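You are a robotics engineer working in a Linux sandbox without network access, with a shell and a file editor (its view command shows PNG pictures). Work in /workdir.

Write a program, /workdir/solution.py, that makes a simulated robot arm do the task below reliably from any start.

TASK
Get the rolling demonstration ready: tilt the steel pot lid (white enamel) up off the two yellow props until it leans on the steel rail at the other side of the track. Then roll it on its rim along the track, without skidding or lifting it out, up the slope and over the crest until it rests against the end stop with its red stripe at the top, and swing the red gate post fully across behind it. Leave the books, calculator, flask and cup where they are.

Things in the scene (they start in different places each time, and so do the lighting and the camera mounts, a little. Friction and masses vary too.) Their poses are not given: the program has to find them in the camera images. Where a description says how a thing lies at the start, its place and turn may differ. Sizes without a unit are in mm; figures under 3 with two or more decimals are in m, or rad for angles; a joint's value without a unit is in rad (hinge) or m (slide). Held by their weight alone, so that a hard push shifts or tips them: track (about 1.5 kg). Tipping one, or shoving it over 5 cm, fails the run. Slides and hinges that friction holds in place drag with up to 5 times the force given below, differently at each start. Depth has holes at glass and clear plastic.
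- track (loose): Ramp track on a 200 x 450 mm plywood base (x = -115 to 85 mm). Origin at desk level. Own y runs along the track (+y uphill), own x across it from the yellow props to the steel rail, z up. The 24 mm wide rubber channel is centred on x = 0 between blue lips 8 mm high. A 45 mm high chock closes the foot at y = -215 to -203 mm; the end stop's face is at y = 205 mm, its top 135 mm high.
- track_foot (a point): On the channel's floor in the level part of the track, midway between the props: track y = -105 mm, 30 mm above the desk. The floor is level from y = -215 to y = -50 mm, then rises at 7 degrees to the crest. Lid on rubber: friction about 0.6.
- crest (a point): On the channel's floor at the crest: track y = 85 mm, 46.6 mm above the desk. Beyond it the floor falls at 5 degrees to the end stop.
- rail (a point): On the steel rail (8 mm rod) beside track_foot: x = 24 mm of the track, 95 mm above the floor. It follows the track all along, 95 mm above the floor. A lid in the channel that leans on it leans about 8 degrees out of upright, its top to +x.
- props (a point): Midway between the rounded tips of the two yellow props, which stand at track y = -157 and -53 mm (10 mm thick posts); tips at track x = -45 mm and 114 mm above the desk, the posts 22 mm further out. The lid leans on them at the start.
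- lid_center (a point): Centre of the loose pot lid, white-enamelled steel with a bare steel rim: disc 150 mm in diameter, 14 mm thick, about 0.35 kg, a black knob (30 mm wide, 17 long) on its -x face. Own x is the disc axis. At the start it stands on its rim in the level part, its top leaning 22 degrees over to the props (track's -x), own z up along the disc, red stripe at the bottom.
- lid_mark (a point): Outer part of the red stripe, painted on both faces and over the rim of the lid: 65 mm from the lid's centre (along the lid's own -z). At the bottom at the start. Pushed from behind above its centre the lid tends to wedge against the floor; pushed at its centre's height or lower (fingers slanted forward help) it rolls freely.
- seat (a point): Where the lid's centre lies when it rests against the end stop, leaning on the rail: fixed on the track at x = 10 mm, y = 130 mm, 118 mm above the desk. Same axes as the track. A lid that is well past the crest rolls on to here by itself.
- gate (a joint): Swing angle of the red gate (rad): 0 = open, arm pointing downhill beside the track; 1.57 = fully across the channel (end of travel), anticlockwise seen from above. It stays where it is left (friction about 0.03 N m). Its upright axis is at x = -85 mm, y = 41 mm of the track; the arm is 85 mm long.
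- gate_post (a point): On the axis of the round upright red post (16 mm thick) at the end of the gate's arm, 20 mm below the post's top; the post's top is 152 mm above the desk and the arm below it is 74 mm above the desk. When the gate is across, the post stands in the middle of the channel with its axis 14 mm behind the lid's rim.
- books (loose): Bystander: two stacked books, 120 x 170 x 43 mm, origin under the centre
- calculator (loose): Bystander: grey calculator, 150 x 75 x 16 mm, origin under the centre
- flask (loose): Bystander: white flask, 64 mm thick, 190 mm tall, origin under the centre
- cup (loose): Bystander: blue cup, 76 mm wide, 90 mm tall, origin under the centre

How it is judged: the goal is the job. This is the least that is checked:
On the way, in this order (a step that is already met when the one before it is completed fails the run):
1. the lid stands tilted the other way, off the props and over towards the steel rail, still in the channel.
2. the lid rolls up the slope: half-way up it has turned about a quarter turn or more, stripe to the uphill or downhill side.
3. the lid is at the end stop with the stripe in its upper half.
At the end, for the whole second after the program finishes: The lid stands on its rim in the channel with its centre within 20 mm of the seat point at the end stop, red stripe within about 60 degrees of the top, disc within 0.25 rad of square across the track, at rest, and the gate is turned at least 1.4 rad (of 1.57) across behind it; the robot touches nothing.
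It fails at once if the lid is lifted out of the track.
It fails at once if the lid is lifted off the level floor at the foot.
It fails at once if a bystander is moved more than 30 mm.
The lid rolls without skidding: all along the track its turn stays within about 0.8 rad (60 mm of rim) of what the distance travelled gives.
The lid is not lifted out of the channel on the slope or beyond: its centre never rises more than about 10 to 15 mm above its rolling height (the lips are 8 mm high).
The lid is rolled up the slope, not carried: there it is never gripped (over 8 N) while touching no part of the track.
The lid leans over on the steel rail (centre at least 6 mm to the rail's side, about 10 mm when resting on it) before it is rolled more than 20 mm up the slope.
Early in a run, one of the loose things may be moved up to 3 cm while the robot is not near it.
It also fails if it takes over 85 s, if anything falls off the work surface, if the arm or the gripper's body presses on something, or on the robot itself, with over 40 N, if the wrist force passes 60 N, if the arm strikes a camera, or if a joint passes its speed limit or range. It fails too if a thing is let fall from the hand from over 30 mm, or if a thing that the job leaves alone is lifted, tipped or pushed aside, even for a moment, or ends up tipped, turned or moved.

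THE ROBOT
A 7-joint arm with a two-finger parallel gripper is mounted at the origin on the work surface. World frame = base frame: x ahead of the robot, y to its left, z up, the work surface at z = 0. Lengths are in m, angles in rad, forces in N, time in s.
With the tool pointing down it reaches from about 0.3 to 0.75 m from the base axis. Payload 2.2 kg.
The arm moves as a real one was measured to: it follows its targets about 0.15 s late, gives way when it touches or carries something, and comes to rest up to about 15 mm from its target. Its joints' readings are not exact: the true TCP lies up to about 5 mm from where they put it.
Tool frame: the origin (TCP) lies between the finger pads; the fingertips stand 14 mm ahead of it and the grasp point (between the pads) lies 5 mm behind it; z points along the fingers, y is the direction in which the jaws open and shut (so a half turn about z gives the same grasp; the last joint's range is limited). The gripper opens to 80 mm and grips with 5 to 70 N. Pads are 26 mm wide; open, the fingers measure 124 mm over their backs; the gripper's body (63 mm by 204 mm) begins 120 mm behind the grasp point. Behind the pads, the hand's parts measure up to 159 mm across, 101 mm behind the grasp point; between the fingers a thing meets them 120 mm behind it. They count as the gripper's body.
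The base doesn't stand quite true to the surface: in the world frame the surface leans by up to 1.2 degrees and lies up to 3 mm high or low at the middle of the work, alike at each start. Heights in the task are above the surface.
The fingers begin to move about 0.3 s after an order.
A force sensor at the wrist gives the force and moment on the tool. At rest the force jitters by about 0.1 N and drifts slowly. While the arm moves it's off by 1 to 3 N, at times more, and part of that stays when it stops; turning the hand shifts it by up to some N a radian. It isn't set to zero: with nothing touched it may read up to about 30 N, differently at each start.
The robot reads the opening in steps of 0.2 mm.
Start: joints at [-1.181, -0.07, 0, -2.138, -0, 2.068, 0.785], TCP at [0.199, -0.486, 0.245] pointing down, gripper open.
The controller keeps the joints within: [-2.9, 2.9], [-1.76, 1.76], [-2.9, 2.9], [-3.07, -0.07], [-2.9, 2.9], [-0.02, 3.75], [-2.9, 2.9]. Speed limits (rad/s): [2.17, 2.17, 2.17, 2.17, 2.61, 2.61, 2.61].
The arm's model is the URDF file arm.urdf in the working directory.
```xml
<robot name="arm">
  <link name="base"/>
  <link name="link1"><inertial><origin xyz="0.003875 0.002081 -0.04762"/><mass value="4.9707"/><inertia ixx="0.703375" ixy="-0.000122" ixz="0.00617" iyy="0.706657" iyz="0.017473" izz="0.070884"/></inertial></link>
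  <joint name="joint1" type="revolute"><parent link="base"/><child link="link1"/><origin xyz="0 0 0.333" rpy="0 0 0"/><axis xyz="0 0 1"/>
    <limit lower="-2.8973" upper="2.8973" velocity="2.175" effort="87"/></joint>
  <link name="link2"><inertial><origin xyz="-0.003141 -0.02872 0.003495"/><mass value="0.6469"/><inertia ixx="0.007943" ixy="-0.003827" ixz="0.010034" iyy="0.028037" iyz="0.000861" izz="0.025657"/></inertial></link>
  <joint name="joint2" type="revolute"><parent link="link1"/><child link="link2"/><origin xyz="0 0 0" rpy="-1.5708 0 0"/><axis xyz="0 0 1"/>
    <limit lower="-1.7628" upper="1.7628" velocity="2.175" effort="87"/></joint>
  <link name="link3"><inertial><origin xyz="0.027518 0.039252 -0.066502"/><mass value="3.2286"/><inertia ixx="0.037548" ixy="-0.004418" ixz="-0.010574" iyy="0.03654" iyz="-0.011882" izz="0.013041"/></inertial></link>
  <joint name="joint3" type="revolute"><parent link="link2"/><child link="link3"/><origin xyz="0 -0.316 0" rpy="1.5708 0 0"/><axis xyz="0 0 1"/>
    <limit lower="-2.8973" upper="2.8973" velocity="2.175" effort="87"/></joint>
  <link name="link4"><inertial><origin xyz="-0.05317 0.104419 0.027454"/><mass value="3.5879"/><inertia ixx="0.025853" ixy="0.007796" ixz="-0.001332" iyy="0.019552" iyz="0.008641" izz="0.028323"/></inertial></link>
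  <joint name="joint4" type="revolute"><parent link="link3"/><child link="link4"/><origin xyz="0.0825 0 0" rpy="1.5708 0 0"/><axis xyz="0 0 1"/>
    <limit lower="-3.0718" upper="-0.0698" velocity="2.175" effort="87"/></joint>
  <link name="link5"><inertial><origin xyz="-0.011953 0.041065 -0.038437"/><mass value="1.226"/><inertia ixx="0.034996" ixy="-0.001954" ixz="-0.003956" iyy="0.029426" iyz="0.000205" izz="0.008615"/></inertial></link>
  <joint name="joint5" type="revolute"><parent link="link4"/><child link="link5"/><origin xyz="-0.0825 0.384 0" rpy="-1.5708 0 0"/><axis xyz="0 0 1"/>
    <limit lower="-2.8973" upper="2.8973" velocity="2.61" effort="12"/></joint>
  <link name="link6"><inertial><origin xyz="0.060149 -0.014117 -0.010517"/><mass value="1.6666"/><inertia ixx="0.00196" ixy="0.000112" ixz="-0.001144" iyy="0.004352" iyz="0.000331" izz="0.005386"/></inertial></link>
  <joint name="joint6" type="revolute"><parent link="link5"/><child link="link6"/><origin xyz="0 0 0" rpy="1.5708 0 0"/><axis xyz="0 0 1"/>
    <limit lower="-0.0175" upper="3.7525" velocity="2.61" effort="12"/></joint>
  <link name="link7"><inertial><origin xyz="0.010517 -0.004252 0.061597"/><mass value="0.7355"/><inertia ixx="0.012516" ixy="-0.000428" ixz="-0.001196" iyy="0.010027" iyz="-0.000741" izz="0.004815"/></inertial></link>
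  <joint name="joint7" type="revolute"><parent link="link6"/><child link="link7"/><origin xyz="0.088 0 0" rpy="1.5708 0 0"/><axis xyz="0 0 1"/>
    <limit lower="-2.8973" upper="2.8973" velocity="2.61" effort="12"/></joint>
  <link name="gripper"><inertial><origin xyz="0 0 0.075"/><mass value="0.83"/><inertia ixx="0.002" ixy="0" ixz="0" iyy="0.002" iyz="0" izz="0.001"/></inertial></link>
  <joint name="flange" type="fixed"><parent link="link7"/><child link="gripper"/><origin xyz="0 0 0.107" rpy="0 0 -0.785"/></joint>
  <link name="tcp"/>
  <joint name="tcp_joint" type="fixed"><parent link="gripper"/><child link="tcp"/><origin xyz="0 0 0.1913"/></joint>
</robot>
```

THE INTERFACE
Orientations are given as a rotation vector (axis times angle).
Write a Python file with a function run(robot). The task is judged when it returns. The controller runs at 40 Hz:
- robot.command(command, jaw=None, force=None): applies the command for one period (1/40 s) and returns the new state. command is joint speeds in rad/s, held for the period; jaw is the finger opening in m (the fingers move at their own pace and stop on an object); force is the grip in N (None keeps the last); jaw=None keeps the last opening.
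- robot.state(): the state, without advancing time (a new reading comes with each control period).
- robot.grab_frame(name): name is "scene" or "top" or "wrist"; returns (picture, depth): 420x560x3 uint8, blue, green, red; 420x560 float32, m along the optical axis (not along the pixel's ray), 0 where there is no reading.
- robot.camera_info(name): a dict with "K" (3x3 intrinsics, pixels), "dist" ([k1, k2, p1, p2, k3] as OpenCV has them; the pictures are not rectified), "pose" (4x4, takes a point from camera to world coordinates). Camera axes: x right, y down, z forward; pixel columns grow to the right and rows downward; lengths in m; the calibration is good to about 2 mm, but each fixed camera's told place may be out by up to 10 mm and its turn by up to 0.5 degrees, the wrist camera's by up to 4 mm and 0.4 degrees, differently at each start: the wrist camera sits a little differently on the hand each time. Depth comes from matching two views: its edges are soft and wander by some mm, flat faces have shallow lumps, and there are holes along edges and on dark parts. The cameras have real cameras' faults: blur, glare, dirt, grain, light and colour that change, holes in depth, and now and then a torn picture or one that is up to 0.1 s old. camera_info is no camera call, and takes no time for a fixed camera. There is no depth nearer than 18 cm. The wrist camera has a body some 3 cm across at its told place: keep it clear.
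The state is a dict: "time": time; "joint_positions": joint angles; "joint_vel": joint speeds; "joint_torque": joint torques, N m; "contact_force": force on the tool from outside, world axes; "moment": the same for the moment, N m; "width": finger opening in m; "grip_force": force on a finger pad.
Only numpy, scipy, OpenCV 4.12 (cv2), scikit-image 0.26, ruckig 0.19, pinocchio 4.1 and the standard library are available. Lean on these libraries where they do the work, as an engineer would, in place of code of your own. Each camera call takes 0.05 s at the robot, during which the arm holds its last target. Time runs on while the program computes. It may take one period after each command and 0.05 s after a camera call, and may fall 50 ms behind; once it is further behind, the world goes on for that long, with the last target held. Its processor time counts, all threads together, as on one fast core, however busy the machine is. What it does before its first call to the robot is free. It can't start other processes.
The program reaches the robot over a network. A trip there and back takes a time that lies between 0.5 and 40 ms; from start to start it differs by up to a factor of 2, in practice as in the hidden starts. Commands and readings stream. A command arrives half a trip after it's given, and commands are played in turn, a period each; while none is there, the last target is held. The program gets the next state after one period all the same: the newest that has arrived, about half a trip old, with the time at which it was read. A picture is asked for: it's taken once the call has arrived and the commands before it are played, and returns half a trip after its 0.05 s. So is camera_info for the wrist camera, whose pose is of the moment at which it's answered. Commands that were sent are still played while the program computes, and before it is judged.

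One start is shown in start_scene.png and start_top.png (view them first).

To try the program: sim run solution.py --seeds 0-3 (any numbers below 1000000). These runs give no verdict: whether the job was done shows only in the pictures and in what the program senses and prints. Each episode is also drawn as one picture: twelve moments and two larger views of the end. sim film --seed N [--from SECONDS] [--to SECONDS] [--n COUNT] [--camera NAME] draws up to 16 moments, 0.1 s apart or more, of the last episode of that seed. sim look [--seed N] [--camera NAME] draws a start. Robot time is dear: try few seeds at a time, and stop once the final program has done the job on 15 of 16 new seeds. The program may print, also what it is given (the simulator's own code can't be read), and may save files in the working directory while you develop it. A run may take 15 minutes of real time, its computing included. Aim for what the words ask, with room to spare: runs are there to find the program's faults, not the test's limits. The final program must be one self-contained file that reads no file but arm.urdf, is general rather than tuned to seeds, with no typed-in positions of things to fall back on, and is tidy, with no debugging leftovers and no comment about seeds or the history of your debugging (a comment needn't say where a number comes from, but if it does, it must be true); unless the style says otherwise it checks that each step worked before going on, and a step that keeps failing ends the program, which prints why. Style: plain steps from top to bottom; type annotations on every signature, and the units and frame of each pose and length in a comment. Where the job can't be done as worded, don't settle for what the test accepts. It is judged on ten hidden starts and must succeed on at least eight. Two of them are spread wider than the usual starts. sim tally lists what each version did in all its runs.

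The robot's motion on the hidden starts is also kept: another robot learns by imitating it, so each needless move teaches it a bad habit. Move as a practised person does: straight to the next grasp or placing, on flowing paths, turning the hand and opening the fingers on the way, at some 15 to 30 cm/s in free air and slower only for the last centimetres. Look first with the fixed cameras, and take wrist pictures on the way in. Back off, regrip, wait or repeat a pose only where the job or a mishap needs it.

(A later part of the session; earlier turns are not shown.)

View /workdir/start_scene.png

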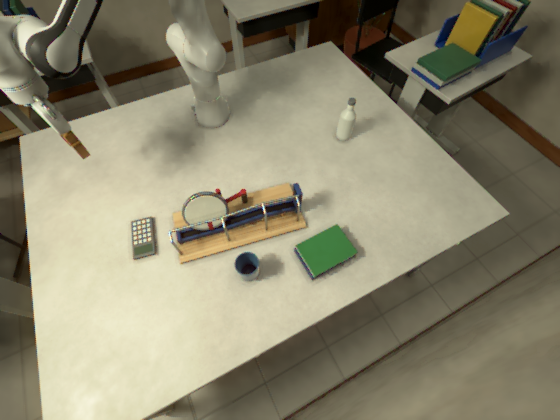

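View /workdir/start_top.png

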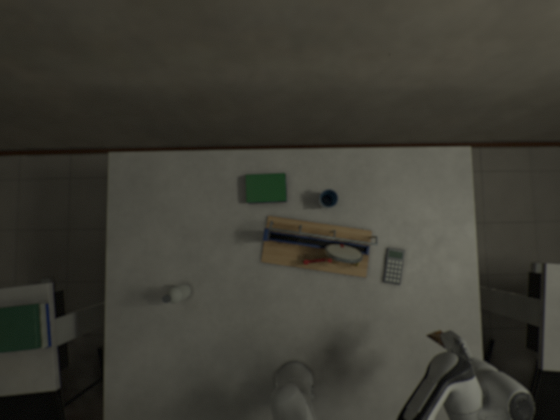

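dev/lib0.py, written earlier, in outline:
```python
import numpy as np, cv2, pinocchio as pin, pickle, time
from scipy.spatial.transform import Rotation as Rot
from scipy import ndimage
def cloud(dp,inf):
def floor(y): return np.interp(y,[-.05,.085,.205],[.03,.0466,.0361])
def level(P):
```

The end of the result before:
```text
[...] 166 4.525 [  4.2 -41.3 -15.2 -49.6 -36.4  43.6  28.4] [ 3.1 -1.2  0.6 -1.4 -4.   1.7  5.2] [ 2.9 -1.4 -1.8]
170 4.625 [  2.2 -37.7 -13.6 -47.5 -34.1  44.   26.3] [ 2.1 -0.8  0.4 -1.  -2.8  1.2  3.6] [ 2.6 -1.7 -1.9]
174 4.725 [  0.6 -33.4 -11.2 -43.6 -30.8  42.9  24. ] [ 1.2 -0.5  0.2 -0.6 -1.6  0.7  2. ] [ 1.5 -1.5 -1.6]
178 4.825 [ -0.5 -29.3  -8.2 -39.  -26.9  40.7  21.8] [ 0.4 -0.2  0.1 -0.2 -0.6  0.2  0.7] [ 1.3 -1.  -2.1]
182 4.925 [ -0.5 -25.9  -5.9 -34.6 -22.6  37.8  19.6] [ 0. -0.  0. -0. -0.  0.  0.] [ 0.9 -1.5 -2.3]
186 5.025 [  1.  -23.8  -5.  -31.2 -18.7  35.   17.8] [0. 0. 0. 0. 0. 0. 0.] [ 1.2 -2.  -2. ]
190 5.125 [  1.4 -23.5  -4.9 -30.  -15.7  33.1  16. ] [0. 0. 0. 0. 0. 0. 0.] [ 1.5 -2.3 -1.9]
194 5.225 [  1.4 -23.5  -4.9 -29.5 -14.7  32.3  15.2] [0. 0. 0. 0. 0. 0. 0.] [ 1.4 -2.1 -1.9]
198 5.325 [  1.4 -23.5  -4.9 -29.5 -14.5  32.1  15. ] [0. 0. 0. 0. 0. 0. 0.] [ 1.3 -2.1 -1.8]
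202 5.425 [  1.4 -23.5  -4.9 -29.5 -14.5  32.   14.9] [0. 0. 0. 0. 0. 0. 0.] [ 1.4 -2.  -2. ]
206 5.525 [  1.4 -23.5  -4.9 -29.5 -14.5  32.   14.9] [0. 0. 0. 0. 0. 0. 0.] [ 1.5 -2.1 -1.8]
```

```bash
cd /workdir; cat > dev/fit.py <<'E'
import sys;sys.path.insert(0,'dev');from lib0 import *;import glob
from scipy.optimize import least_squares
np.set_printoptions(precision=2,suppress=True,linewidth=200)
m=pin.buildModelFromUrdf('arm.urdf');da=m.createData();fid=m.getFrameId('tcp')
d=pickle.load(open(glob.glob('dev/p1_*')[0],'rb'))
L=d['log'];q=np.array([l[0] for l in L]);qm=np.array([l[1]['joint_positions'] for l in L]);v=np.array([l[1]['joint_vel'] for l in L]);t=np.array([l[1]['time'] for l in L])
tau=np.array([l[1]['joint_torque'] for l in L]);g=np.array([pin.computeGeneralizedGravity(m,da,x).copy() for x in qm])
Kq=np.diag([40,30,50,25,35,25,10.]);Dq=np.diag([4,6,5,5,3,2,1.])
for i in list(range(10,290,8)):
    J=pin.computeFrameJacobian(m,da,qm[i],fid,pin.LOCAL_WORLD_ALIGNED);e=q[i-2]-qm[i]
    J2=J.copy();pin.framesForwardKinematics(m,da,qm[i]);z=da.oMf[fid].rotation[:,2];J2[:3]+=np.cross(J[3:].T,-.1913*z).T
    f=lambda J,k:(Kq+J.T@np.diag([k]*3+[15]*3)@J)@e-(Dq+J.T@np.diag([37]*3+[2]*3)@J)@v[i]
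    print(i,v[i],tau[i]-g[i],f(J2,400),(J2@e)[:3]*1000)
E
python dev/fit.py
```

```text
10 [-0.   -0.    0.01 -0.    0.   -0.   -0.  ] [ 0.79 -0.54  0.71  0.41  0.11  0.07 -0.03] [ 0.77  0.15  0.71  0.14  0.11 -0.03 -0.15] [ 3.11  0.35 -0.05]
18 [ 0.08  0.    0.07 -0.    0.    0.   -0.  ] [ 1.92  0.2   1.65  1.28  0.65  0.07 -0.3 ] [ 1.26  0.82  0.95  0.85  0.61 -0.18 -0.5 ] [12.08 -0.34 -0.27]
26 [ 0.18  0.11  0.14  0.11  0.09  0.   -0.12] [ 1.88  0.66  1.64  1.6   1.13 -0.31 -0.45] [ 0.89  1.2   0.5   0.94  1.1  -0.81 -0.77] [21.12 -1.96 -0.46]
34 [ 0.26  0.22  0.21  0.24  0.19 -0.09 -0.27] [ 2.21  0.3   1.98  1.54  1.12 -0.74 -0.46] [ 0.73  0.92  0.29  0.89  1.08 -1.35 -0.89] [29.17  0.88 -0.56]
42 [ 0.34  0.28  0.26  0.34  0.24 -0.17 -0.37] [ 2.2   0.09  2.    1.38  1.12 -0.77 -0.46] [ 0.25  0.79 -0.21  0.76  1.08 -1.45 -0.97] [34.73  5.88 -0.72]
50 [ 0.38  0.33  0.29  0.39  0.27 -0.2  -0.44] [ 1.9  -0.04  1.76  1.25  1.14 -0.84 -0.46] [-0.31  0.68 -0.72  0.75  1.08 -1.52 -1.01] [36.05 11.49 -0.97]
58 [ 0.39  0.34  0.29  0.4   0.28 -0.22 -0.47] [ 1.44 -0.23  1.38  1.24  1.16 -0.89 -0.45] [-0.84  0.58 -1.1   0.79  1.07 -1.52 -0.99] [33.17 15.83 -0.64]
66 [ 0.35  0.31  0.25  0.38  0.25 -0.21 -0.46] [ 0.82 -0.25  0.9   1.27  1.16 -0.89 -0.42] [-1.27  0.6  -1.33  0.85  1.07 -1.46 -0.91] [27.22 16.9  -0.06]
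74 [ 0.28  0.26  0.2   0.32  0.2  -0.18 -0.4 ] [ 0.22 -0.18  0.45  1.31  1.15 -0.88 -0.4 ] [-1.45  0.69 -1.31  0.88  1.07 -1.37 -0.78] [20.12 14.22  0.44]
82 [ 0.19  0.19  0.13  0.24  0.14 -0.14 -0.3 ] [-0.18 -0.07  0.16  1.35  1.14 -0.85 -0.38] [-1.28  0.73 -1.    0.89  1.08 -1.25 -0.64] [13.39  8.94  0.72]
90 [ 0.09  0.11  0.07  0.14  0.08 -0.09 -0.19] [-0.24  0.01  0.14  1.38  1.15 -0.84 -0.35] [-0.82  0.74 -0.5   0.84  1.09 -1.14 -0.5 ] [7.87 3.17 0.79]
98 [ 0.01  0.05  0.02  0.06  0.02 -0.05 -0.09] [ 0.21  0.06  0.51  1.36  1.18 -0.85 -0.35] [-0.06  0.73  0.16  0.8   1.12 -1.07 -0.42] [ 4.22 -0.54  0.77]
106 [-0.    0.01 -0.    0.01  0.   -0.01 -0.02] [ 0.63  0.14  0.88  1.32  1.23 -0.88 -0.36] [ 0.33  0.83  0.52  0.77  1.16 -1.06 -0.42] [ 3.12 -0.63  0.69]
114 [-0. -0.  0.  0. -0. -0. -0.] [ 0.63  0.24  0.89  1.33  1.23 -0.88 -0.37] [ 0.32  0.9   0.51  0.79  1.17 -1.05 -0.42] [ 3.01 -0.57  0.56]
122 [-0. -0.  0.  0. -0.  0. -0.] [ 0.64  0.23  0.88  1.34  1.23 -0.88 -0.37] [ 0.31  0.9   0.5   0.79  1.17 -1.05 -0.42] [ 3.02 -0.57  0.54]
130 [-0.  0.  0. -0. -0. -0.  0.] [ 0.99  0.19  1.17  1.29  1.2  -0.89 -0.35] [ 0.71  0.82  0.79  0.75  1.08 -1.04 -0.38] [3.25 0.68 0.59]
138 [ 0.08  0.    0.03 -0.    0.   -0.    0.  ] [ 3.78 -0.45  3.19  0.54  0.22 -0.83  0.38] [ 2.16  0.25  1.39  0.17 -0.36 -0.74  0.47] [ 4.8  12.46  0.91]
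146 [ 0.29  0.    0.09 -0.   -0.31 -0.    0.45] [ 4.45 -2.47  3.7   0.16 -0.77  0.14  0.44] [ 1.64 -1.47  0.45 -0.02 -1.91  0.52  0.7 ] [ 3.28 25.05  2.09]
154 [ 0.45 -0.04  0.12 -0.04 -0.56  0.14  0.74] [ 3.1  -4.54  2.78 -0.23 -0.69  0.81  0.39] [ 0.13 -2.9  -1.01 -0.53 -2.13  1.34  0.72] [-3.06 30.22  5.08]
162 [ 0.48 -0.17  0.09 -0.18 -0.6   0.22  0.78] [ 1.15 -3.87  1.31 -0.08 -0.68  0.87  0.34] [-1.37 -2.14 -2.14 -0.41 -2.    1.41  0.64] [-9.04 26.42  5.5 ]
170 [ 0.37 -0.18  0.05 -0.19 -0.49  0.2   0.61] [-0.6  -2.6  -0.15  0.01 -0.69  0.95  0.32] [-2.1  -1.23 -2.4  -0.3  -1.54  1.29  0.49] [-9.36 15.48  3.67]
178 [ 0.18 -0.1   0.   -0.12 -0.26  0.12  0.3 ] [-1.05 -2.2  -0.58  0.15 -0.69  0.99  0.32] [-1.67 -1.13 -1.6  -0.15 -1.01  1.13  0.33] [-6.3   4.15  2.11]
186 [-0.   -0.02 -0.   -0.03 -0.06  0.04  0.04] [ 0.18 -2.57 -0.01  0.13 -0.72  1.    0.35] [-0.1  -1.6  -0.35 -0.17 -0.75  1.05  0.27] [-3.94 -0.97  1.63]
194 [-0.  0.  0. -0. -0.  0.  0.] [ 0.27 -2.89  0.08  0.08 -0.77  1.02  0.37] [-0.15 -1.8  -0.41 -0.27 -0.79  1.04  0.3 ] [-3.94 -0.72  2.  ]
202 [-0.  0.  0.  0. -0.  0. -0.] [ 0.28 -2.89  0.07  0.07 -0.78  1.02  0.37] [-0.15 -1.79 -0.42 -0.29 -0.79  1.03  0.3 ] [-3.96 -0.71  1.99]
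210 [ 0.  0.  0.  0.  0. -0. -0.] [ 0.27 -2.88  0.08  0.07 -0.78  1.02  0.37] [-0.16 -1.77 -0.42 -0.3  -0.8   1.03  0.3 ] [-3.96 -0.71  2.  ]
218 [-0.  0.  0.  0. -0. -0.  0.] [ 0.94 -2.33 -0.23  1.39 -0.71  0.85  0.37] [ 0.68 -1.   -0.94  1.01 -0.7   0.55  0.31] [1.68 0.46 3.03]
226 [ 0.24  0.16 -0.2   0.35 -0.   -0.17  0.02] [ 2.53  2.12 -0.2   2.21 -0.38 -0.79  0.38] [ 2.48  3.22 -1.78  1.65 -0.36 -2.05  0.33] [21.55  5.37  2.33]
234 [ 0.58  0.65 -0.45  1.03 -0.   -0.74  0.07] [ 2.84  3.58 -0.08  0.9  -0.33 -0.85  0.38] [ 3.2   3.45 -2.25  1.43 -0.36 -2.88  0.33] [37.38 10.76 -3.86]
242 [ 0.77  0.93 -0.56  1.36 -0.   -1.05  0.1 ] [ 5.36  4.57  1.58 -1.91 -0.08 -1.6   0.35] [ 3.85  0.42 -2.01  2.76 -0.47 -2.88  0.34] [34.24 20.52 -6.69]
250 [ 0.81  0.93 -0.54  1.2   0.   -1.04  0.14] [ 4.03 -0.48  1.09  1.12 -0.1  -1.14  0.34] [ 0.79 -9.32 -3.08 10.34 -0.91 -0.93  0.37] [23.03 24.23 12.61]
258 [ 0.6   0.58 -0.44  1.24  0.   -0.78  0.07] [-0.32 -8.33 -0.65  5.47 -0.62 -0.67  0.35] [-1.77 -3.39 -3.15  4.11 -1.04 -1.79  0.25] [ 8.67 15.66 20.97]
266 [ 0.23  0.26 -0.2   0.58  0.   -0.4   0.  ] [-2.48  4.35 -1.66 -1.   -0.95 -0.92  0.36] [-2.66  3.78 -2.16 -0.13 -0.99 -1.17  0.24] [ 3.83  1.48 -4.06]
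274 [ 0.    0.17 -0.07  0.21 -0.   -0.06 -0.  ] [ 0.68 -0.9  -0.24  1.93 -0.6  -0.89  0.12] [ 0.35 -0.54 -0.4   1.89 -0.55 -0.97  0.  ] [ 1.57 -1.25  0.03]
282 [-0.    0.02 -0.    0.08  0.   -0.04 -0.  ] [ 1.1  -0.15 -0.26  1.7  -0.56 -0.93  0.16] [ 0.26  0.79 -0.55  1.2  -0.59 -0.95  0.03] [-0.37  0.04  1.91]
```

```bash
cd /workdir; cat > dev/plant.py <<'E'
import numpy as np,pinocchio as pin
m=pin.buildModelFromUrdf('/workdir/arm.urdf');da=m.createData();gid=m.getFrameId('gripper')
Kq=np.diag([40,30,50,25,35,25,10.]);Dq=np.diag([4,6,5,5,3,2,1.])
class Plant:
    def __init__(s,q,p):
        s.q=q.copy();s.v=np.zeros(7);s.p=p;s.tf=q.copy()
    def step(s,qt):
        p=s.p;f=p[:7];dt=.005
        J=pin.computeFrameJacobian(m,da,s.q,gid,pin.LOCAL_WORLD_ALIGNED)
        K=Kq*p[7]+J.T@np.diag([p[8]*100]*3+[15*p[9]]*3)@J;D=Dq*p[10]+J.T@np.diag([37]*3+[2]*3)@J*p[11]
        M=pin.crba(m,da,s.q);M=np.triu(M)+np.triu(M,1).T+np.eye(7)*p[12]
        for _ in range(5):
            s.tf+=(qt-s.tf)*dt/(dt+p[13])
            rhs=M@s.v+dt*K@(s.tf-s.q);v=s.v
            for _ in range(3): v=np.linalg.solve(M+dt*D+dt*np.diag(f/np.sqrt(v*v+1e-7)),rhs) if _ else np.linalg.solve(M+dt*D+dt*np.diag(f/np.sqrt(v*v+1e-5)),rhs)
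            s.v=v;s.q=s.q+dt*v
        return s.q
if __name__=='__main__':
    import pickle,glob
    from scipy.optimize import least_squares
    np.set_printoptions(precision=3,suppress=True,linewidth=200)
    L=pickle.load(open(glob.glob('dev/p1_*')[0],'rb'))['log'][:210];q=np.array([l[0] for l in L]);qm=np.array([l[1]['joint_positions'] for l in L])
    def r(p):
        P=Plant(qm[0],p);return (np.array([P.step(q[max(i-1,0)]).copy() for i in range(len(q))])-qm).ravel()*1000
    p=np.array([.5,1.2,.5,.65,.95,.95,.37,1,5,1,1,1,.1,.02]);print(np.std(r(p)))
    o=least_squares(r,p,bounds=(0,20),diff_step=1e-3,x_scale=p,max_nfev=25);print(o.x,o.fun.reshape(-1,7).std(0))
E
python dev/plant.py
```

```text
10.548196545165919
[0.274 2.14  0.025 0.104 0.896 0.898 0.399 0.751 7.826 1.294 0.808 1.311 0.091 0.058] [1.289 1.414 2.041 1.56  1.808 1.132 1.516]
```

```bash
cd /workdir; cat > solution.py <<'E'
"""Tilt the pot lid onto the rail, roll it to the end stop and close the gate behind it.

All three are pushes with the shut fingers. Lengths are in m, angles in rad, forces in N.
Frames: "world" is the robot's base; "track" has its origin on the desk under the track, x across
from the props to the rail, y uphill and z up.
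A "hand pose" is (x, y, z, slant, side, yaw) in the track frame: the place of the fingertips, their
slant towards +y and towards +x out of straight down, and then their turn about the vertical.
"""
from collections import deque
from dataclasses import dataclass
from typing import Any

import cv2
import numpy as np
import pinocchio as pin
from scipy import ndimage, optimize, signal
from scipy.spatial.transform import Rotation

Array = np.ndarray

# The track, the lid and the gate (m and rad, track frame).
FLOOR_Y = np.array([-0.215, -0.050, 0.085, 0.205])  # foot, start of the slope, crest, end stop
FLOOR_Z = np.array([0.030, 0.030, 0.0466, 0.0361])
CHOCK_Y = -0.203
CREST_Y = FLOOR_Y[2]
SEAT_Y = 0.130
RAIL_X, RAIL_HEIGHT, RAIL_RADIUS = 0.024, 0.095, 0.004
LID_RADIUS, LID_HALF_THICKNESS = 0.075, 0.007
RAIL_LEAN = np.radians(8)  # of a lid that rests on the rail
GATE_AXIS = np.array([-0.085, 0.041])
GATE_ARM, POST_RADIUS, GATE_SHUT = 0.085, 0.008, 1.57

# The hand (m, tool frame).
TIP_AHEAD = 0.014
FINGER_HALF_WIDTH = 0.013

# The pushes (m and rad, track frame; m/s).
PUSH_ANGLES = (np.radians(30), np.radians(7), 0.0)  # slant, side, yaw: the hand clears the rail
GATE_SLANT = np.radians(25)  # stands the back of the wedge-shaped finger upright
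TILT_Z = 0.143  # between the rail and the lid's top
ROLL_X = 0.002
ROLL_BELOW_CENTRE = 0.028
GATE_Z = 0.131  # between the props and the post's top
CLEAR_Z = 0.175  # above the post
ABOVE_LID_Z = 0.220
FAST, NEAR, PUSH, GENTLE = 0.28, 0.16, 0.08, 0.04
TRIES = 3

PERIOD = 1 / 40  # s


class StepFailed(Exception):
    """A step of the job cannot be done; the message says why."""


def transform(pose: Array, points: Array) -> Array:
    """Apply a 4x4 pose to N x 3 points (m)."""
    return points @ pose[:3, :3].T + pose[:3, 3]


def make_pose(rotation: Rotation, place: Array) -> Array:
    """4x4 pose from a rotation and a place (m)."""
    return pin.SE3(rotation.as_matrix(), np.asarray(place, float)).homogeneous


# ---------------------------------------------------------------- shapes


def floor_height(y: Array | float) -> Array:
    """Height of the channel's floor at y (m, track frame)."""
    return np.interp(y, FLOOR_Y, FLOOR_Z)


def centre_height(y: float) -> float:
    """Height of the centre of the upright lid at y (m, track frame)."""
    return float(floor_height(y)) + LID_RADIUS


def box_distance(points: Array, low: tuple, high: tuple) -> Array:
    """Signed distance (m) from points to the box with corners low and high."""
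    excess = np.maximum(np.array(low) - points, points - np.array(high))
    return np.linalg.norm(np.maximum(excess, 0), axis=-1) + np.minimum(excess.max(-1), 0)


def rod_distance(points: Array, start: Array, end: Array) -> Array:
    """Signed distance (m) from points to a steel rod between start and end."""
    along = np.clip((points - start) @ (end - start) / np.sum((end - start) ** 2), 0, 1)
    return np.linalg.norm(points - start - along[..., None] * (end - start), axis=-1) - RAIL_RADIUS


def track_distance(points: Array) -> Array:
    """Signed distance from points to the desk and the track's fixed parts (m, track frame)."""
    over_floor = points.copy()
    over_floor[..., 2] -= floor_height(points[..., 1])
    parts = [
        points[..., 2],
        box_distance(points, (-0.115, -0.225, -0.1), (0.085, 0.225, 0.012)),  # base
        box_distance(points, (-0.020, -0.215, 0), (0.020, CHOCK_Y, 0.045)),  # chock
        box_distance(points, (-0.024, 0.205, 0), (0.024, 0.221, 0.135)),  # end stop
        box_distance(over_floor, (-0.020, -0.215, -0.1), (0.020, 0.205, 0)),  # ramp
        box_distance(over_floor, (-0.020, -0.215, -0.1), (-0.012, 0.205, 0.008)),  # lips
        box_distance(over_floor, (0.012, -0.215, -0.1), (0.020, 0.205, 0.008)),
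    ]
    knots = [np.array([RAIL_X, y, floor_height(y) + RAIL_HEIGHT]) for y in (*FLOOR_Y[:3], 0.199)]
    parts += [rod_distance(points, a, b) for a, b in zip(knots, knots[1:])]
    for knot in knots:  # the rail's brackets
        elbow = knot + (0.031, 0, -0.012)
        parts += [rod_distance(points, knot, elbow), rod_distance(points, elbow, elbow * (1, 1, 0))]
    return np.min(parts, axis=0)


def lid_distance(points: Array, y: float, lean: float, foot_x: float = 0.0) -> Array:
    """Signed distance from points to a lid that stands at (foot_x, y) and leans to +x (m, rad, track frame)."""
    across, up = points[:, 0] - foot_x, points[:, 2] - floor_height(y)
    axial = np.abs(across * np.cos(lean) - up * np.sin(lean)) - LID_HALF_THICKNESS
    radial = np.hypot(points[:, 1] - y, across * np.sin(lean) + up * np.cos(lean) - LID_RADIUS) - LID_RADIUS
    return np.maximum(axial, radial)


# ---------------------------------------------------------------- seeing


@dataclass
class View:
    """What one camera sees of the track."""

    track: Array  # 4x4, track frame to world (m), as this camera has it
    points: Array  # N x 3 (m, track frame)
    colours: Array  # N x 3, blue, green, red


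@dataclass
class Lid:
    """Where the lid stands."""

    y: float  # of its centre (m, track frame)
    lean: float  # out of upright, positive towards the rail (rad)


class Eyes:
    """Finds the track in depth pictures: by its outline from above, then by a fit to its shape."""

    CELL = 0.005  # m, of the height maps
    MAP_LOW, MAP_SHAPE = np.array([0.05, -0.65]), (200, 260)  # m, world; cells
    MAP_CEILING = 0.05  # m above the desk
    VOXEL = 0.002  # m, of the distance grid
    GRID_LOW, GRID_HIGH = np.array([-0.16, -0.27, -0.02]), np.array([0.13, 0.27, 0.16])  # m, track frame

    def __init__(self, robot: Any) -> None:
        self.robot = robot
        self.random = np.random.default_rng(0)
        axes = [np.arange(low, high, self.VOXEL) for low, high in zip(self.GRID_LOW, self.GRID_HIGH)]
        self.distances = np.array([track_distance(np.stack(np.meshgrid([x], *axes[1:], indexing="ij"), -1)[0])
                                   for x in axes[0]])
        self.yaws = np.radians(np.arange(-180, 180, 3))
        self.outlines = [self.outline(yaw) for yaw in self.yaws]

    def outline(self, yaw: float) -> Array:
        """Height map (m) of the track turned by yaw (rad, world), its origin in the middle."""
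        u, v = np.mgrid[-52:53, -52:53] * self.CELL
        x, y = u * np.cos(yaw) + v * np.sin(yaw), v * np.cos(yaw) - u * np.sin(yaw)
        height = 0.012 * ((x > -0.115) & (x < 0.085) & (np.abs(y) < 0.225))
        height = np.where((np.abs(x) < 0.022) & (np.abs(y) < 0.22), floor_height(y) + 0.004, height)
        height[np.hypot((x + 0.028) / 0.035, (y + 0.105) / LID_RADIUS) < 1] = self.MAP_CEILING  # lid
        return height.astype(np.float32)

    def sample(self, points: Array, count: int) -> Array:
        """At most count of the points, drawn at random."""
        return points[self.random.choice(len(points), min(count, len(points)), replace=False)]

    def cloud(self, camera: str) -> tuple[Array, Array]:
        """Points near the desk (m, world) and their colours, from a new picture."""
        picture, depth = self.robot.grab_frame(camera)
        info = self.robot.camera_info(camera)
        stride = 2 if camera == "wrist" else 1
        rows, columns = np.array(np.nonzero(depth[::stride, ::stride] > 0)) * stride
        if len(rows) < 1000:
            raise StepFailed(f"the {camera} camera gives no depth")
        pixels = np.c_[columns, rows].astype(np.float32)[:, None]
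        rays = cv2.undistortPoints(pixels, info["K"], info["dist"])[:, 0]
        points = transform(info["pose"], np.c_[rays, np.ones(len(rays))] * depth[rows, columns, None])
        cells = (points[:, :2] - self.MAP_LOW) / self.CELL
        keep = np.all((cells >= 0) & (cells < self.MAP_SHAPE), axis=1) & (np.abs(points[:, 2] - 0.09) < 0.13)
        return points[keep], picture[rows[keep], columns[keep]]

    def desk_plane(self, points: Array) -> Array:
        """(a, b, c) of the desk z = a x + b y + c (m, world), by RANSAC."""
        low = self.sample(points[points[:, 2] < 0.04], 1500)
        if len(low) < 300:
            raise StepFailed("the desk is not in view")
        rows = np.c_[low[:, :2], np.ones(len(low))]
        triples = self.random.integers(len(low), size=(120, 3))
        planes = (np.linalg.pinv(rows[triples]) @ low[triples, 2:])[..., 0]
        errors = low[:, 2] - planes @ rows.T
        scores = (np.abs(errors) < 0.003).sum(1) - 2 * (errors < -0.006).sum(1)  # nothing lies under the desk
        on_desk = np.abs(errors[scores.argmax()]) < 0.005
        return np.linalg.lstsq(rows[on_desk], low[on_desk, 2], rcond=None)[0]

    def search(self, points: Array, guess: Array | None) -> Array:
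        """Rough track pose (4x4, world, m), turned about as the guess is if there is one."""
        a, b, c = self.desk_plane(points)
        heights = np.clip(points[:, 2] - points[:, :2] @ (a, b) - c, 0, self.MAP_CEILING)
        cells = np.ravel_multi_index(((points[:, :2] - self.MAP_LOW) / self.CELL).astype(int).T, self.MAP_SHAPE)
        count, total = (np.bincount(cells, weights, np.prod(self.MAP_SHAPE)).reshape(self.MAP_SHAPE)
                        for weights in (None, heights))
        seen, height = (count > 0).astype(np.float32), (total / np.maximum(count, 1)).astype(np.float32)
        best = (-np.inf, 0.0, (0, 0))
        for yaw, outline in zip(self.yaws, self.outlines):
            if guess is not None and guess[:2, 0] @ (np.cos(yaw), np.sin(yaw)) < np.cos(0.2):
                continue
            # How much better than a bare desk the outline explains the cells that were seen.
            gain = (2 * cv2.matchTemplate(height, outline, cv2.TM_CCORR)
                    - cv2.matchTemplate(seen, outline ** 2, cv2.TM_CCORR))
            best = max(best, (gain.max(), yaw, np.unravel_index(gain.argmax(), gain.shape)))
        x, y = self.MAP_LOW + (np.array(best[2]) + len(self.outlines[0]) / 2) * self.CELL
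        return make_pose(Rotation.from_rotvec([b, -a, 0]) * Rotation.from_euler("z", best[1]), [x, y, a * x + b * y + c])

    def distance(self, points: Array) -> Array:
        """track_distance (m, track frame), read from the grid."""
        return ndimage.map_coordinates(self.distances, ((points - self.GRID_LOW) / self.VOXEL).T, order=1, mode="nearest")

    def refine(self, points: Array, track: Array) -> Array:
        """Track pose (4x4, world, m) that fits the points (m, world) best, starting from track."""
        for scale in (0.005, 0.002):
            local = transform(np.linalg.inv(track), points)
            local = local[np.all((local > self.GRID_LOW) & (local < self.GRID_HIGH), axis=1)]
            local = local[self.distance(local) < 4 * scale]
            raised = local[:, 2] > 0.02
            if raised.sum() < 200:
                raise StepFailed("the track is not in view")
            local = np.vstack([self.sample(local[raised], 1500), self.sample(local[~raised], 1000)])
            fit = optimize.least_squares(lambda twist: self.distance(transform(pin.exp6(twist).homogeneous, local)),
                                         np.zeros(6), loss="cauchy", f_scale=scale, x_scale=[1, 1, 1, 6, 6, 6],
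                                         ftol=1e-4, max_nfev=15)
            track = track @ pin.exp6(-fit.x).homogeneous
        ramp = (np.abs(local[:, 0]) < 0.03) & (local[:, 2] > 0.02) & (np.abs(fit.fun) < 0.004)
        if ramp.sum() < 150 or np.ptp(local[ramp, 1]) < 0.15:
            raise StepFailed("what the camera sees does not fit the track")
        return track

    def look(self, camera: str, guess: Array | None = None) -> View:
        """Find the track in a new picture; guess is its pose (4x4, world, m) as known so far."""
        points, colours = self.cloud(camera)
        track = self.refine(points, self.search(points, guess))
        return View(track, transform(np.linalg.inv(track), points), colours)

    def find_lid(self, view: View) -> Lid:
        """Fit the lid to the points over the channel that are not part of the track."""
        points = view.points[box_distance(view.points, (-0.07, CHOCK_Y, 0.05), (0.04, 0.205, 0.205)) < 0]
        points = self.sample(points[self.distance(points) > 0.005], 500)
        places = [(y, lean) for y in np.arange(-0.13, 0.14, 0.02) for lean in np.radians(np.arange(-24, 13, 4))]
        start = max(places, key=lambda place: np.sum(np.abs(lid_distance(points, *place)) < 0.004))
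        if len(points) < 100:
            raise StepFailed("the lid is not in view")
        fit = optimize.least_squares(lambda place: lid_distance(points, *place), [*start, 0], loss="cauchy",
                                     f_scale=0.003, x_scale=[1, 10, 1], ftol=1e-4, max_nfev=20)
        if np.sum(np.abs(fit.fun) < 0.005) < 100:
            raise StepFailed("the lid is not to be seen in the channel")
        return Lid(*fit.x[:2])


def find_gate(view: View) -> float:
    """The gate's angle (rad), from the red points on its arm and post."""
    blue, green, red = view.colours.astype(float).T
    offset = view.points[:, :2] - GATE_AXIS
    angles = np.arctan2(offset[:, 0], -offset[:, 1])
    gate = ((red > 1.5 * np.maximum(blue, green)) & (np.abs(view.points[:, 2] - 0.11) < 0.05)
            & (np.abs(np.linalg.norm(offset, axis=1) - 0.07) < 0.03) & (np.abs(angles - GATE_SHUT / 2) < 1.1))
    if gate.sum() < 10:
        raise StepFailed("the gate is not in view")
    return float(np.median(angles[gate]))


# ---------------------------------------------------------------- moving


class Arm:
    """Moves the shut fingers along smooth paths, and steers out the arm's sag and stiction."""

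    LAG = 6  # periods by which the arm follows its targets
    GAIN_P, GAIN_I = 0.8, 4.0  # on the fingertips' place; 1 and 1/s
    MAX_CORRECTION = 0.03  # m
    MAX_JOINT_SPEED = 1.6  # rad/s
    TURN_SPEED = 1.3  # rad/s, of the hand
    BLEND = 15  # periods over which corners, starts and stops are rounded
    MAX_FORCE = 15.0  # N, more than any of the pushes needs

    def __init__(self, robot: Any) -> None:
        self.robot = robot
        self.model = pin.buildModelFromUrdf("arm.urdf")
        tcp = self.model.frames[self.model.getFrameId("tcp")]
        placement = tcp.placement * pin.SE3(np.eye(3), np.array([0, 0, TIP_AHEAD]))
        self.tip = self.model.addFrame(pin.Frame("tip", tcp.parentJoint, placement, pin.FrameType.OP_FRAME))
        self.data = self.model.createData()
        self.state = robot.state()
        self.planned = np.array(self.state["joint_positions"])  # rad, on the path
        self.target = self.planned.copy()  # rad, with the correction
        self.trail = deque([self.tip_pose(self.planned)[:3, 3]] * self.LAG, self.LAG)  # m, world
        self.error = np.zeros(3)  # m, world
        self.integral = np.zeros(3)  # m, world

    def tip_pose(self, joints: Array) -> Array:
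        """Pose of the fingertips (4x4, world, m) at the joint angles (rad)."""
        pin.framesForwardKinematics(self.model, self.data, joints)
        return self.data.oMf[self.tip].homogeneous

    def step(self, goal: Array) -> None:
        """Send one period's command towards the fingertip pose goal (4x4, world, m)."""
        for _ in range(2):
            now = self.tip_pose(self.planned)
            jacobian = pin.computeFrameJacobian(self.model, self.data, self.planned, self.tip, pin.LOCAL_WORLD_ALIGNED)
            inverse = jacobian.T @ np.linalg.inv(jacobian @ jacobian.T + 1e-4 * np.eye(6))
            twist = np.r_[goal[:3, 3] - now[:3, 3], pin.log3(goal[:3, :3] @ now[:3, :3].T)]
            self.planned = self.planned + inverse @ twist
        self.error += 0.5 * (self.trail[0] - self.tip_pose(self.state["joint_positions"])[:3, 3] - self.error)
        self.trail.append(goal[:3, 3])
        self.integral = np.clip(self.integral + self.GAIN_I * PERIOD * self.error, -self.MAX_CORRECTION, self.MAX_CORRECTION)
        wanted = np.clip(self.planned + inverse[:, :3] @ (self.integral + self.GAIN_P * self.error),
                         self.model.lowerPositionLimit + 0.05, self.model.upperPositionLimit - 0.05)
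        speeds = (wanted - self.target) / PERIOD
        speeds /= max(1.0, np.abs(speeds).max() / self.MAX_JOINT_SPEED)
        self.target = self.target + speeds * PERIOD
        self.state = self.robot.command(speeds, jaw=0.0, force=10.0)

    def hand_pose(self, track: Array) -> Array:
        """The hand pose on the path now; track is the track's pose (4x4, world, m)."""
        pose = np.linalg.inv(track) @ self.tip_pose(self.planned)
        slant, side, yaw = Rotation.from_matrix(pose[:3, :3] * (1, -1, -1)).as_euler("xyz")
        return np.r_[pose[:3, 3], slant, -side, yaw]

    def move(self, track: Array, legs: list[tuple[tuple, float]]) -> bool:
        """Flow through legs of (hand pose, speed in m/s) and stop. False if something blocked the way."""
        poses = np.array([self.hand_pose(track)] + [pose for pose, _ in legs])
        changes = np.diff(poses, axis=0)
        durations = np.maximum(np.linalg.norm(changes[:, :3], axis=1) / [speed for _, speed in legs],
                               np.linalg.norm(changes[:, 3:], axis=1) / self.TURN_SPEED)
        times = np.r_[0, np.cumsum(durations)]
        ticks = np.arange(-self.BLEND, times[-1] / PERIOD + self.BLEND + self.LAG) * PERIOD
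        window = signal.windows.hann(self.BLEND + 2)[1:-1]
        path = np.array([np.convolve(np.interp(ticks, times, values), window / window.sum(), "valid")
                         for values in poses.T]).T
        unloaded = np.array(self.state["contact_force"])
        for x, y, z, slant, side, yaw in path:
            self.step(track @ make_pose(Rotation.from_euler("xyz", [np.pi + slant, -side, yaw]), [x, y, z]))
            if np.linalg.norm(self.state["contact_force"] - unloaded) > self.MAX_FORCE:
                return False
        return True


def run(robot: Any) -> None:
    eyes = Eyes(robot)
    arm = Arm(robot)
    A = PUSH_ANGLES
    track = eyes.look("top").track
    arm.move(track, [((-0.09, -0.125, ABOVE_LID_Z, *A), FAST)])
    view = eyes.look("wrist", track)
    track, lid, gate = view.track, eyes.find_lid(view), find_gate(view)
    print(lid, gate)
    y = lid.y
    print(arm.move(track, [((-0.09, y, TILT_Z + 0.005, *A), NEAR), ((-0.075, y, TILT_Z, *A), PUSH), ((-0.015, y, TILT_Z, *A), PUSH), ((-0.003, y, TILT_Z, *A), GENTLE)]))
    robot.grab_frame("wrist"); robot.camera_info("wrist")
    lid = eyes.find_lid(eyes.look("scene", track)); print(lid)
    b = lid.y - LID_RADIUS - 0.02
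    z = lambda y: centre_height(y) - ROLL_BELOW_CENTRE
    print(arm.move(track, [((-0.016, y - 0.01, TILT_Z, *A), PUSH), ((-0.016, b, TILT_Z - 0.005, *A), NEAR), ((ROLL_X, b - 0.003, z(lid.y) + 0.01, *A), NEAR),
        ((ROLL_X, b + 0.01, z(lid.y), *A), PUSH), ((ROLL_X, b + 0.028, z(lid.y), *A), GENTLE), ((ROLL_X, -0.05 - LID_RADIUS, z(-0.05), *A), PUSH), ((ROLL_X, CREST_Y - LID_RADIUS, z(CREST_Y), *A), PUSH),
        ((ROLL_X, 0.112 - LID_RADIUS, z(0.112), *A), GENTLE)]))
    robot.grab_frame("wrist"); robot.camera_info("wrist")
    print(eyes.find_lid(eyes.look("scene", track)))
    def g(a: float, z: float = GATE_Z) -> tuple:
        p = GATE_AXIS + (GATE_ARM - 0.002) * np.array([np.sin(a), -np.cos(a)]) - (POST_RADIUS + 0.002) * np.array([np.cos(a), np.sin(a)])
        return (*p, z, GATE_SLANT, 0, max(a, 0.35) - GATE_SHUT)
    s = gate - 0.22
    print(arm.move(track, [((-0.012, 0.015, 0.16, *A), NEAR), (g(s, CLEAR_Z + 0.01), FAST), (g(s - 0.03), NEAR)] + [(g(a), PUSH) for a in np.linspace(s, 1.45, 12)] + [(g(1.6), GENTLE)]))
    robot.grab_frame("wrist"); robot.camera_info("wrist")
    arm.move(track, [(g(1.4, GATE_Z + 0.015), PUSH), ((-0.02, 0.0, ABOVE_LID_Z, GATE_SLANT, 0, 0), NEAR)])
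    view = eyes.look("wrist", track)
    print(eyes.find_lid(view), find_gate(view))
E
cat > dev/tv.py <<'E'
import sys;sys.path[:0]=['dev','.'];import solution as S,pickle,glob,numpy as np,time
np.set_printoptions(precision=4,suppress=True)
class R:
    def grab_frame(s,n): return s.f[0]
    def camera_info(s,n): return s.f[1]
r=R();t=time.time();E=S.Eyes(r);print(time.time()-t)
d=pickle.load(open(glob.glob('dev/p1_*')[0],'rb'));d0=pickle.load(open(glob.glob('dev/p0_*')[0],'rb'))
for L in([('top',d['top']),('scene',d['scene'])]+[('wrist',w) for w in d['w']],[('top',d0['top']),('scene',d0['scene'])]):
  g=None
  for n,f in L:
    r.f=f;t=time.time();v=E.look(n,g);t1=time.time();g=v.track;l=E.find_lid(v);t2=time.time()
    try: ga=S.find_gate(v)
    except S.StepFailed as e: ga=e
    print(n,g[:3,3],S.Rotation.from_matrix(g[:3,:3]).as_euler('xyz',True),l,ga,round(t1-t,3),round(t2-t1,3))
E
OMP_NUM_THREADS=1 python dev/tv.py
cat > dev/tc.py <<'E'
import sys;sys.path[:0]=['dev','.'];import solution as S,numpy as np;from plant import Plant
np.set_printoptions(precision=1,suppress=True,linewidth=200)
p=np.array([0.4,2.0,0.3,0.4,0.896,0.898,0.399,0.751,7.826,1.294,0.808,1.311,0.091,0.058])
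class R:
    def __init__(s,dl): s.t=np.array([-1.181,-0.07,0,-2.138,0,2.068,0.785]);s.P=Plant(s.t,p);s.h=[s.t]*dl;s.log=[];s.v=[]
    def state(s): return dict(joint_positions=s.P.q.copy(),contact_force=np.zeros(3))
    def command(s,v,**k): s.t=s.t+v/40;s.h.append(s.t);s.P.step(s.h.pop(0));s.v.append(v);s.log.append((s.a.trail[0].copy(),s.a.tip_pose(s.P.q)[:3,3].copy()));return s.state()
A=S.PUSH_ANGLES
for kp,ki in[(0,0),(0,3),(.5,3),(.8,4),(1.2,5),(.5,5)]:
  for dl in(1,2):
    r=R(dl);a=r.a=S.Arm(r);a.GAIN_P=kp;a.GAIN_I=ki;W=S.make_pose(S.Rotation.from_euler('z',.1),[.58,-.02,0]);o=[]
    for legs in([((-.09,-.125,.22,*A),.28)],[((-.09,-.105,.148,*A),.16),((-.015,-.105,.143,*A),.08),((-.003,-.105,.143,*A),.04)],[((-.016,-.115,.143,*A),.08),((-.016,-.2,.138,*A),.16),((.002,-.203,.087,*A),.16),((.002,-.19,.077,*A),.08),((.002,-.17,.077,*A),.04),((.002,.01,.093,*A),.08),((.002,.037,.091,*A),.04)]):
        r.log=[];a.move(W,legs);L=np.array(r.log);e=(L[:,1]-L[:,0])@W[:3,:3]*1000;o+=[abs(e).max(0),e[-1]]
    print(kp,ki,dl,*o,e[-110:].std(0),abs(np.diff(r.v,axis=0)).max().round(2),a.planned)
E
python dev/tc.py
```

```text
3.2520639896392822
top [ 0.6643  0.0817 -0.0026] [-0.4914 -0.4452 13.0464] Lid(y=np.float64(-0.10855204194863136), lean=np.float64(-0.40265401130678224)) 0.175284480210382 0.318 0.01
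scene [ 0.6722  0.068  -0.0032] [-0.5805 -0.7188 12.8623] Lid(y=np.float64(-0.10614264603034339), lean=np.float64(-0.37834505818669334)) 0.2387746541416934 0.095 0.012
wrist [0.6676 0.0657 0.0062] [-1.0572 -0.9307 14.2789] Lid(y=np.float64(-0.10743405515934731), lean=np.float64(-0.3796973965375525)) 0.19712286886059133 0.066 0.01
wrist [0.6695 0.0657 0.0053] [-0.958  -0.2751 14.2197] Lid(y=np.float64(-0.10556618996095644), lean=np.float64(-0.380867721036973)) 0.25538178612289913 0.058 0.01
wrist [0.6703 0.0681 0.0056] [-0.5199 -0.1093 13.9185] Lid(y=np.float64(-0.10556769055515584), lean=np.float64(-0.3868580790304658)) 0.2702521361373466 0.058 0.01
top [ 0.5434 -0.1188  0.0055] [ -0.6053  -0.4436 -13.9849] Lid(y=np.float64(-0.09287671185401952), lean=np.float64(-0.3918263417301889)) 0.20870450540408844 0.301 0.011
scene [ 0.5309 -0.12    0.0139] [ -0.4184  -0.3803 -14.0555] Lid(y=np.float64(-0.09147509918763162), lean=np.float64(-0.38669710371989174)) 0.24162040335601553 0.088 0.011
0 0 1 [ 9.7 11.3  4.3] [ 0.4 -3.8 -4.2] [12.1  4.4  8.6] [-2.4  3.5  4.2] [5.4 6.2 8.1] [-1.3  0.6 -2.2] [0.3 0.6 0.1] 0.08 [-0.5  0.3  0.4 -2.1  0.6  2.3  0.1]
0 0 2 [14.9 16.   4.3] [ 0.3 -3.8 -4.3] [14.1  4.6 12.5] [-2.4  3.6  4.2] [ 6.1  8.5 11.6] [-1.3  0.6 -2.3] [0.3 1.2 0.2] 0.08 [-0.5  0.3  0.4 -2.1  0.6  2.3  0.1]
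0 3 1 [ 9.4 10.7  4.2] [ 9.2  2.9 -3.6] [10.7  4.2 11.8] [ 2.9 -0.9 -0.9] [7.1 3.6 5.2] [ 0.1  0.8 -0.2] [0.7 0.3 0.2] 0.09 [-0.5  0.3  0.4 -2.1  0.6  2.3  0.1]
0 3 2 [14.6 15.2  4.6] [14.6  7.3 -4.3] [14.3  7.1 15.1] [ 2.7 -0.5 -0.6] [8.2 5.8 8.3] [ 0.2  1.6 -0.3] [0.9 0.6 0.3] 0.09 [-0.5  0.3  0.4 -2.1  0.6  2.3  0.1]
0.5 3 1 [7.2 9.7 3.3] [ 6.7  2.7 -2.1] [7.  4.3 9.7] [ 2.7 -0.6 -0.4] [6.7 3.1 4.8] [-0.1  0.7  0. ] [0.2 0.4 0.4] 0.09 [-0.5  0.3  0.4 -2.1  0.6  2.3  0.1]
0.5 3 2 [12.1 13.9  3.4] [11.7  6.6 -3.1] [11.   5.9 13.4] [ 3.6 -0.6 -0.7] [7.8 4.1 6.9] [ 0.   1.9 -0.1] [0.2 0.7 0.4] 0.09 [-0.5  0.3  0.4 -2.1  0.6  2.3  0.1]
0.8 4 1 [6.5 9.1 3.2] [ 6.   2.2 -1.5] [6.2 4.6 9. ] [ 3.7 -1.6 -1. ] [7.  3.5 7. ] [-0.2  0.6  0.2] [0.2 0.4 0.5] 0.08 [-0.5  0.3  0.4 -2.1  0.6  2.3  0.1]
0.8 4 2 [10.8 13.1  4. ] [ 9.8  3.2 -3.6] [ 8.8  5.8 12.6] [1.  0.8 0.3] [7.2 4.5 6.4] [ 0.2  1.3 -0.1] [0.4 0.8 0.7] 0.09 [-0.5  0.3  0.4 -2.1  0.6  2.3  0.1]
1.2 5 1 [9.7 8.5 3.2] [8.4 6.3 0.6] [ 8.9 10.3  8. ] [ 2.6 -6.8 -3.8] [7.2 7.5 9. ] [-0.3 -3.4 -2.3] [1.6 2.6 2.5] 0.17 [-0.5  0.3  0.4 -2.1  0.6  2.3  0.1]
1.2 5 2 [12.8 13.8  4.3] [ 2. -3.  0.] [15.5 32.4 10.7] [ 2.5 16.8 -2.6] [ 93.7 156.6  75.3] [  5.1 -52.4 -29.5] [ 40.1 102.7  43.5] 2.19 [-0.5  0.3  0.4 -2.1  0.6  2.3  0.1]
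0.5 5 1 [7.3 9.5 3.3] [ 6.6  2.3 -2.5] [ 8.2  5.  10.1] [ 0.5 -0.2 -0. ] [6.1 3.  4.6] [-0.1  0.8  0.1] [0.4 0.4 0.5] 0.09 [-0.5  0.3  0.4 -2.1  0.6  2.3  0.1]
0.5 5 2 [12.5 13.6  3.7] [12.2  7.1 -3.7] [11.4  7.2 15.1] [ 4.6 -1.7 -2.6] [10.4  5.5  6.8] [ 0.3  2.1 -0.1] [0.5 0.7 0.7] 0.09 [-0.5  0.3  0.4 -2.1  0.6  2.3  0.1]
```

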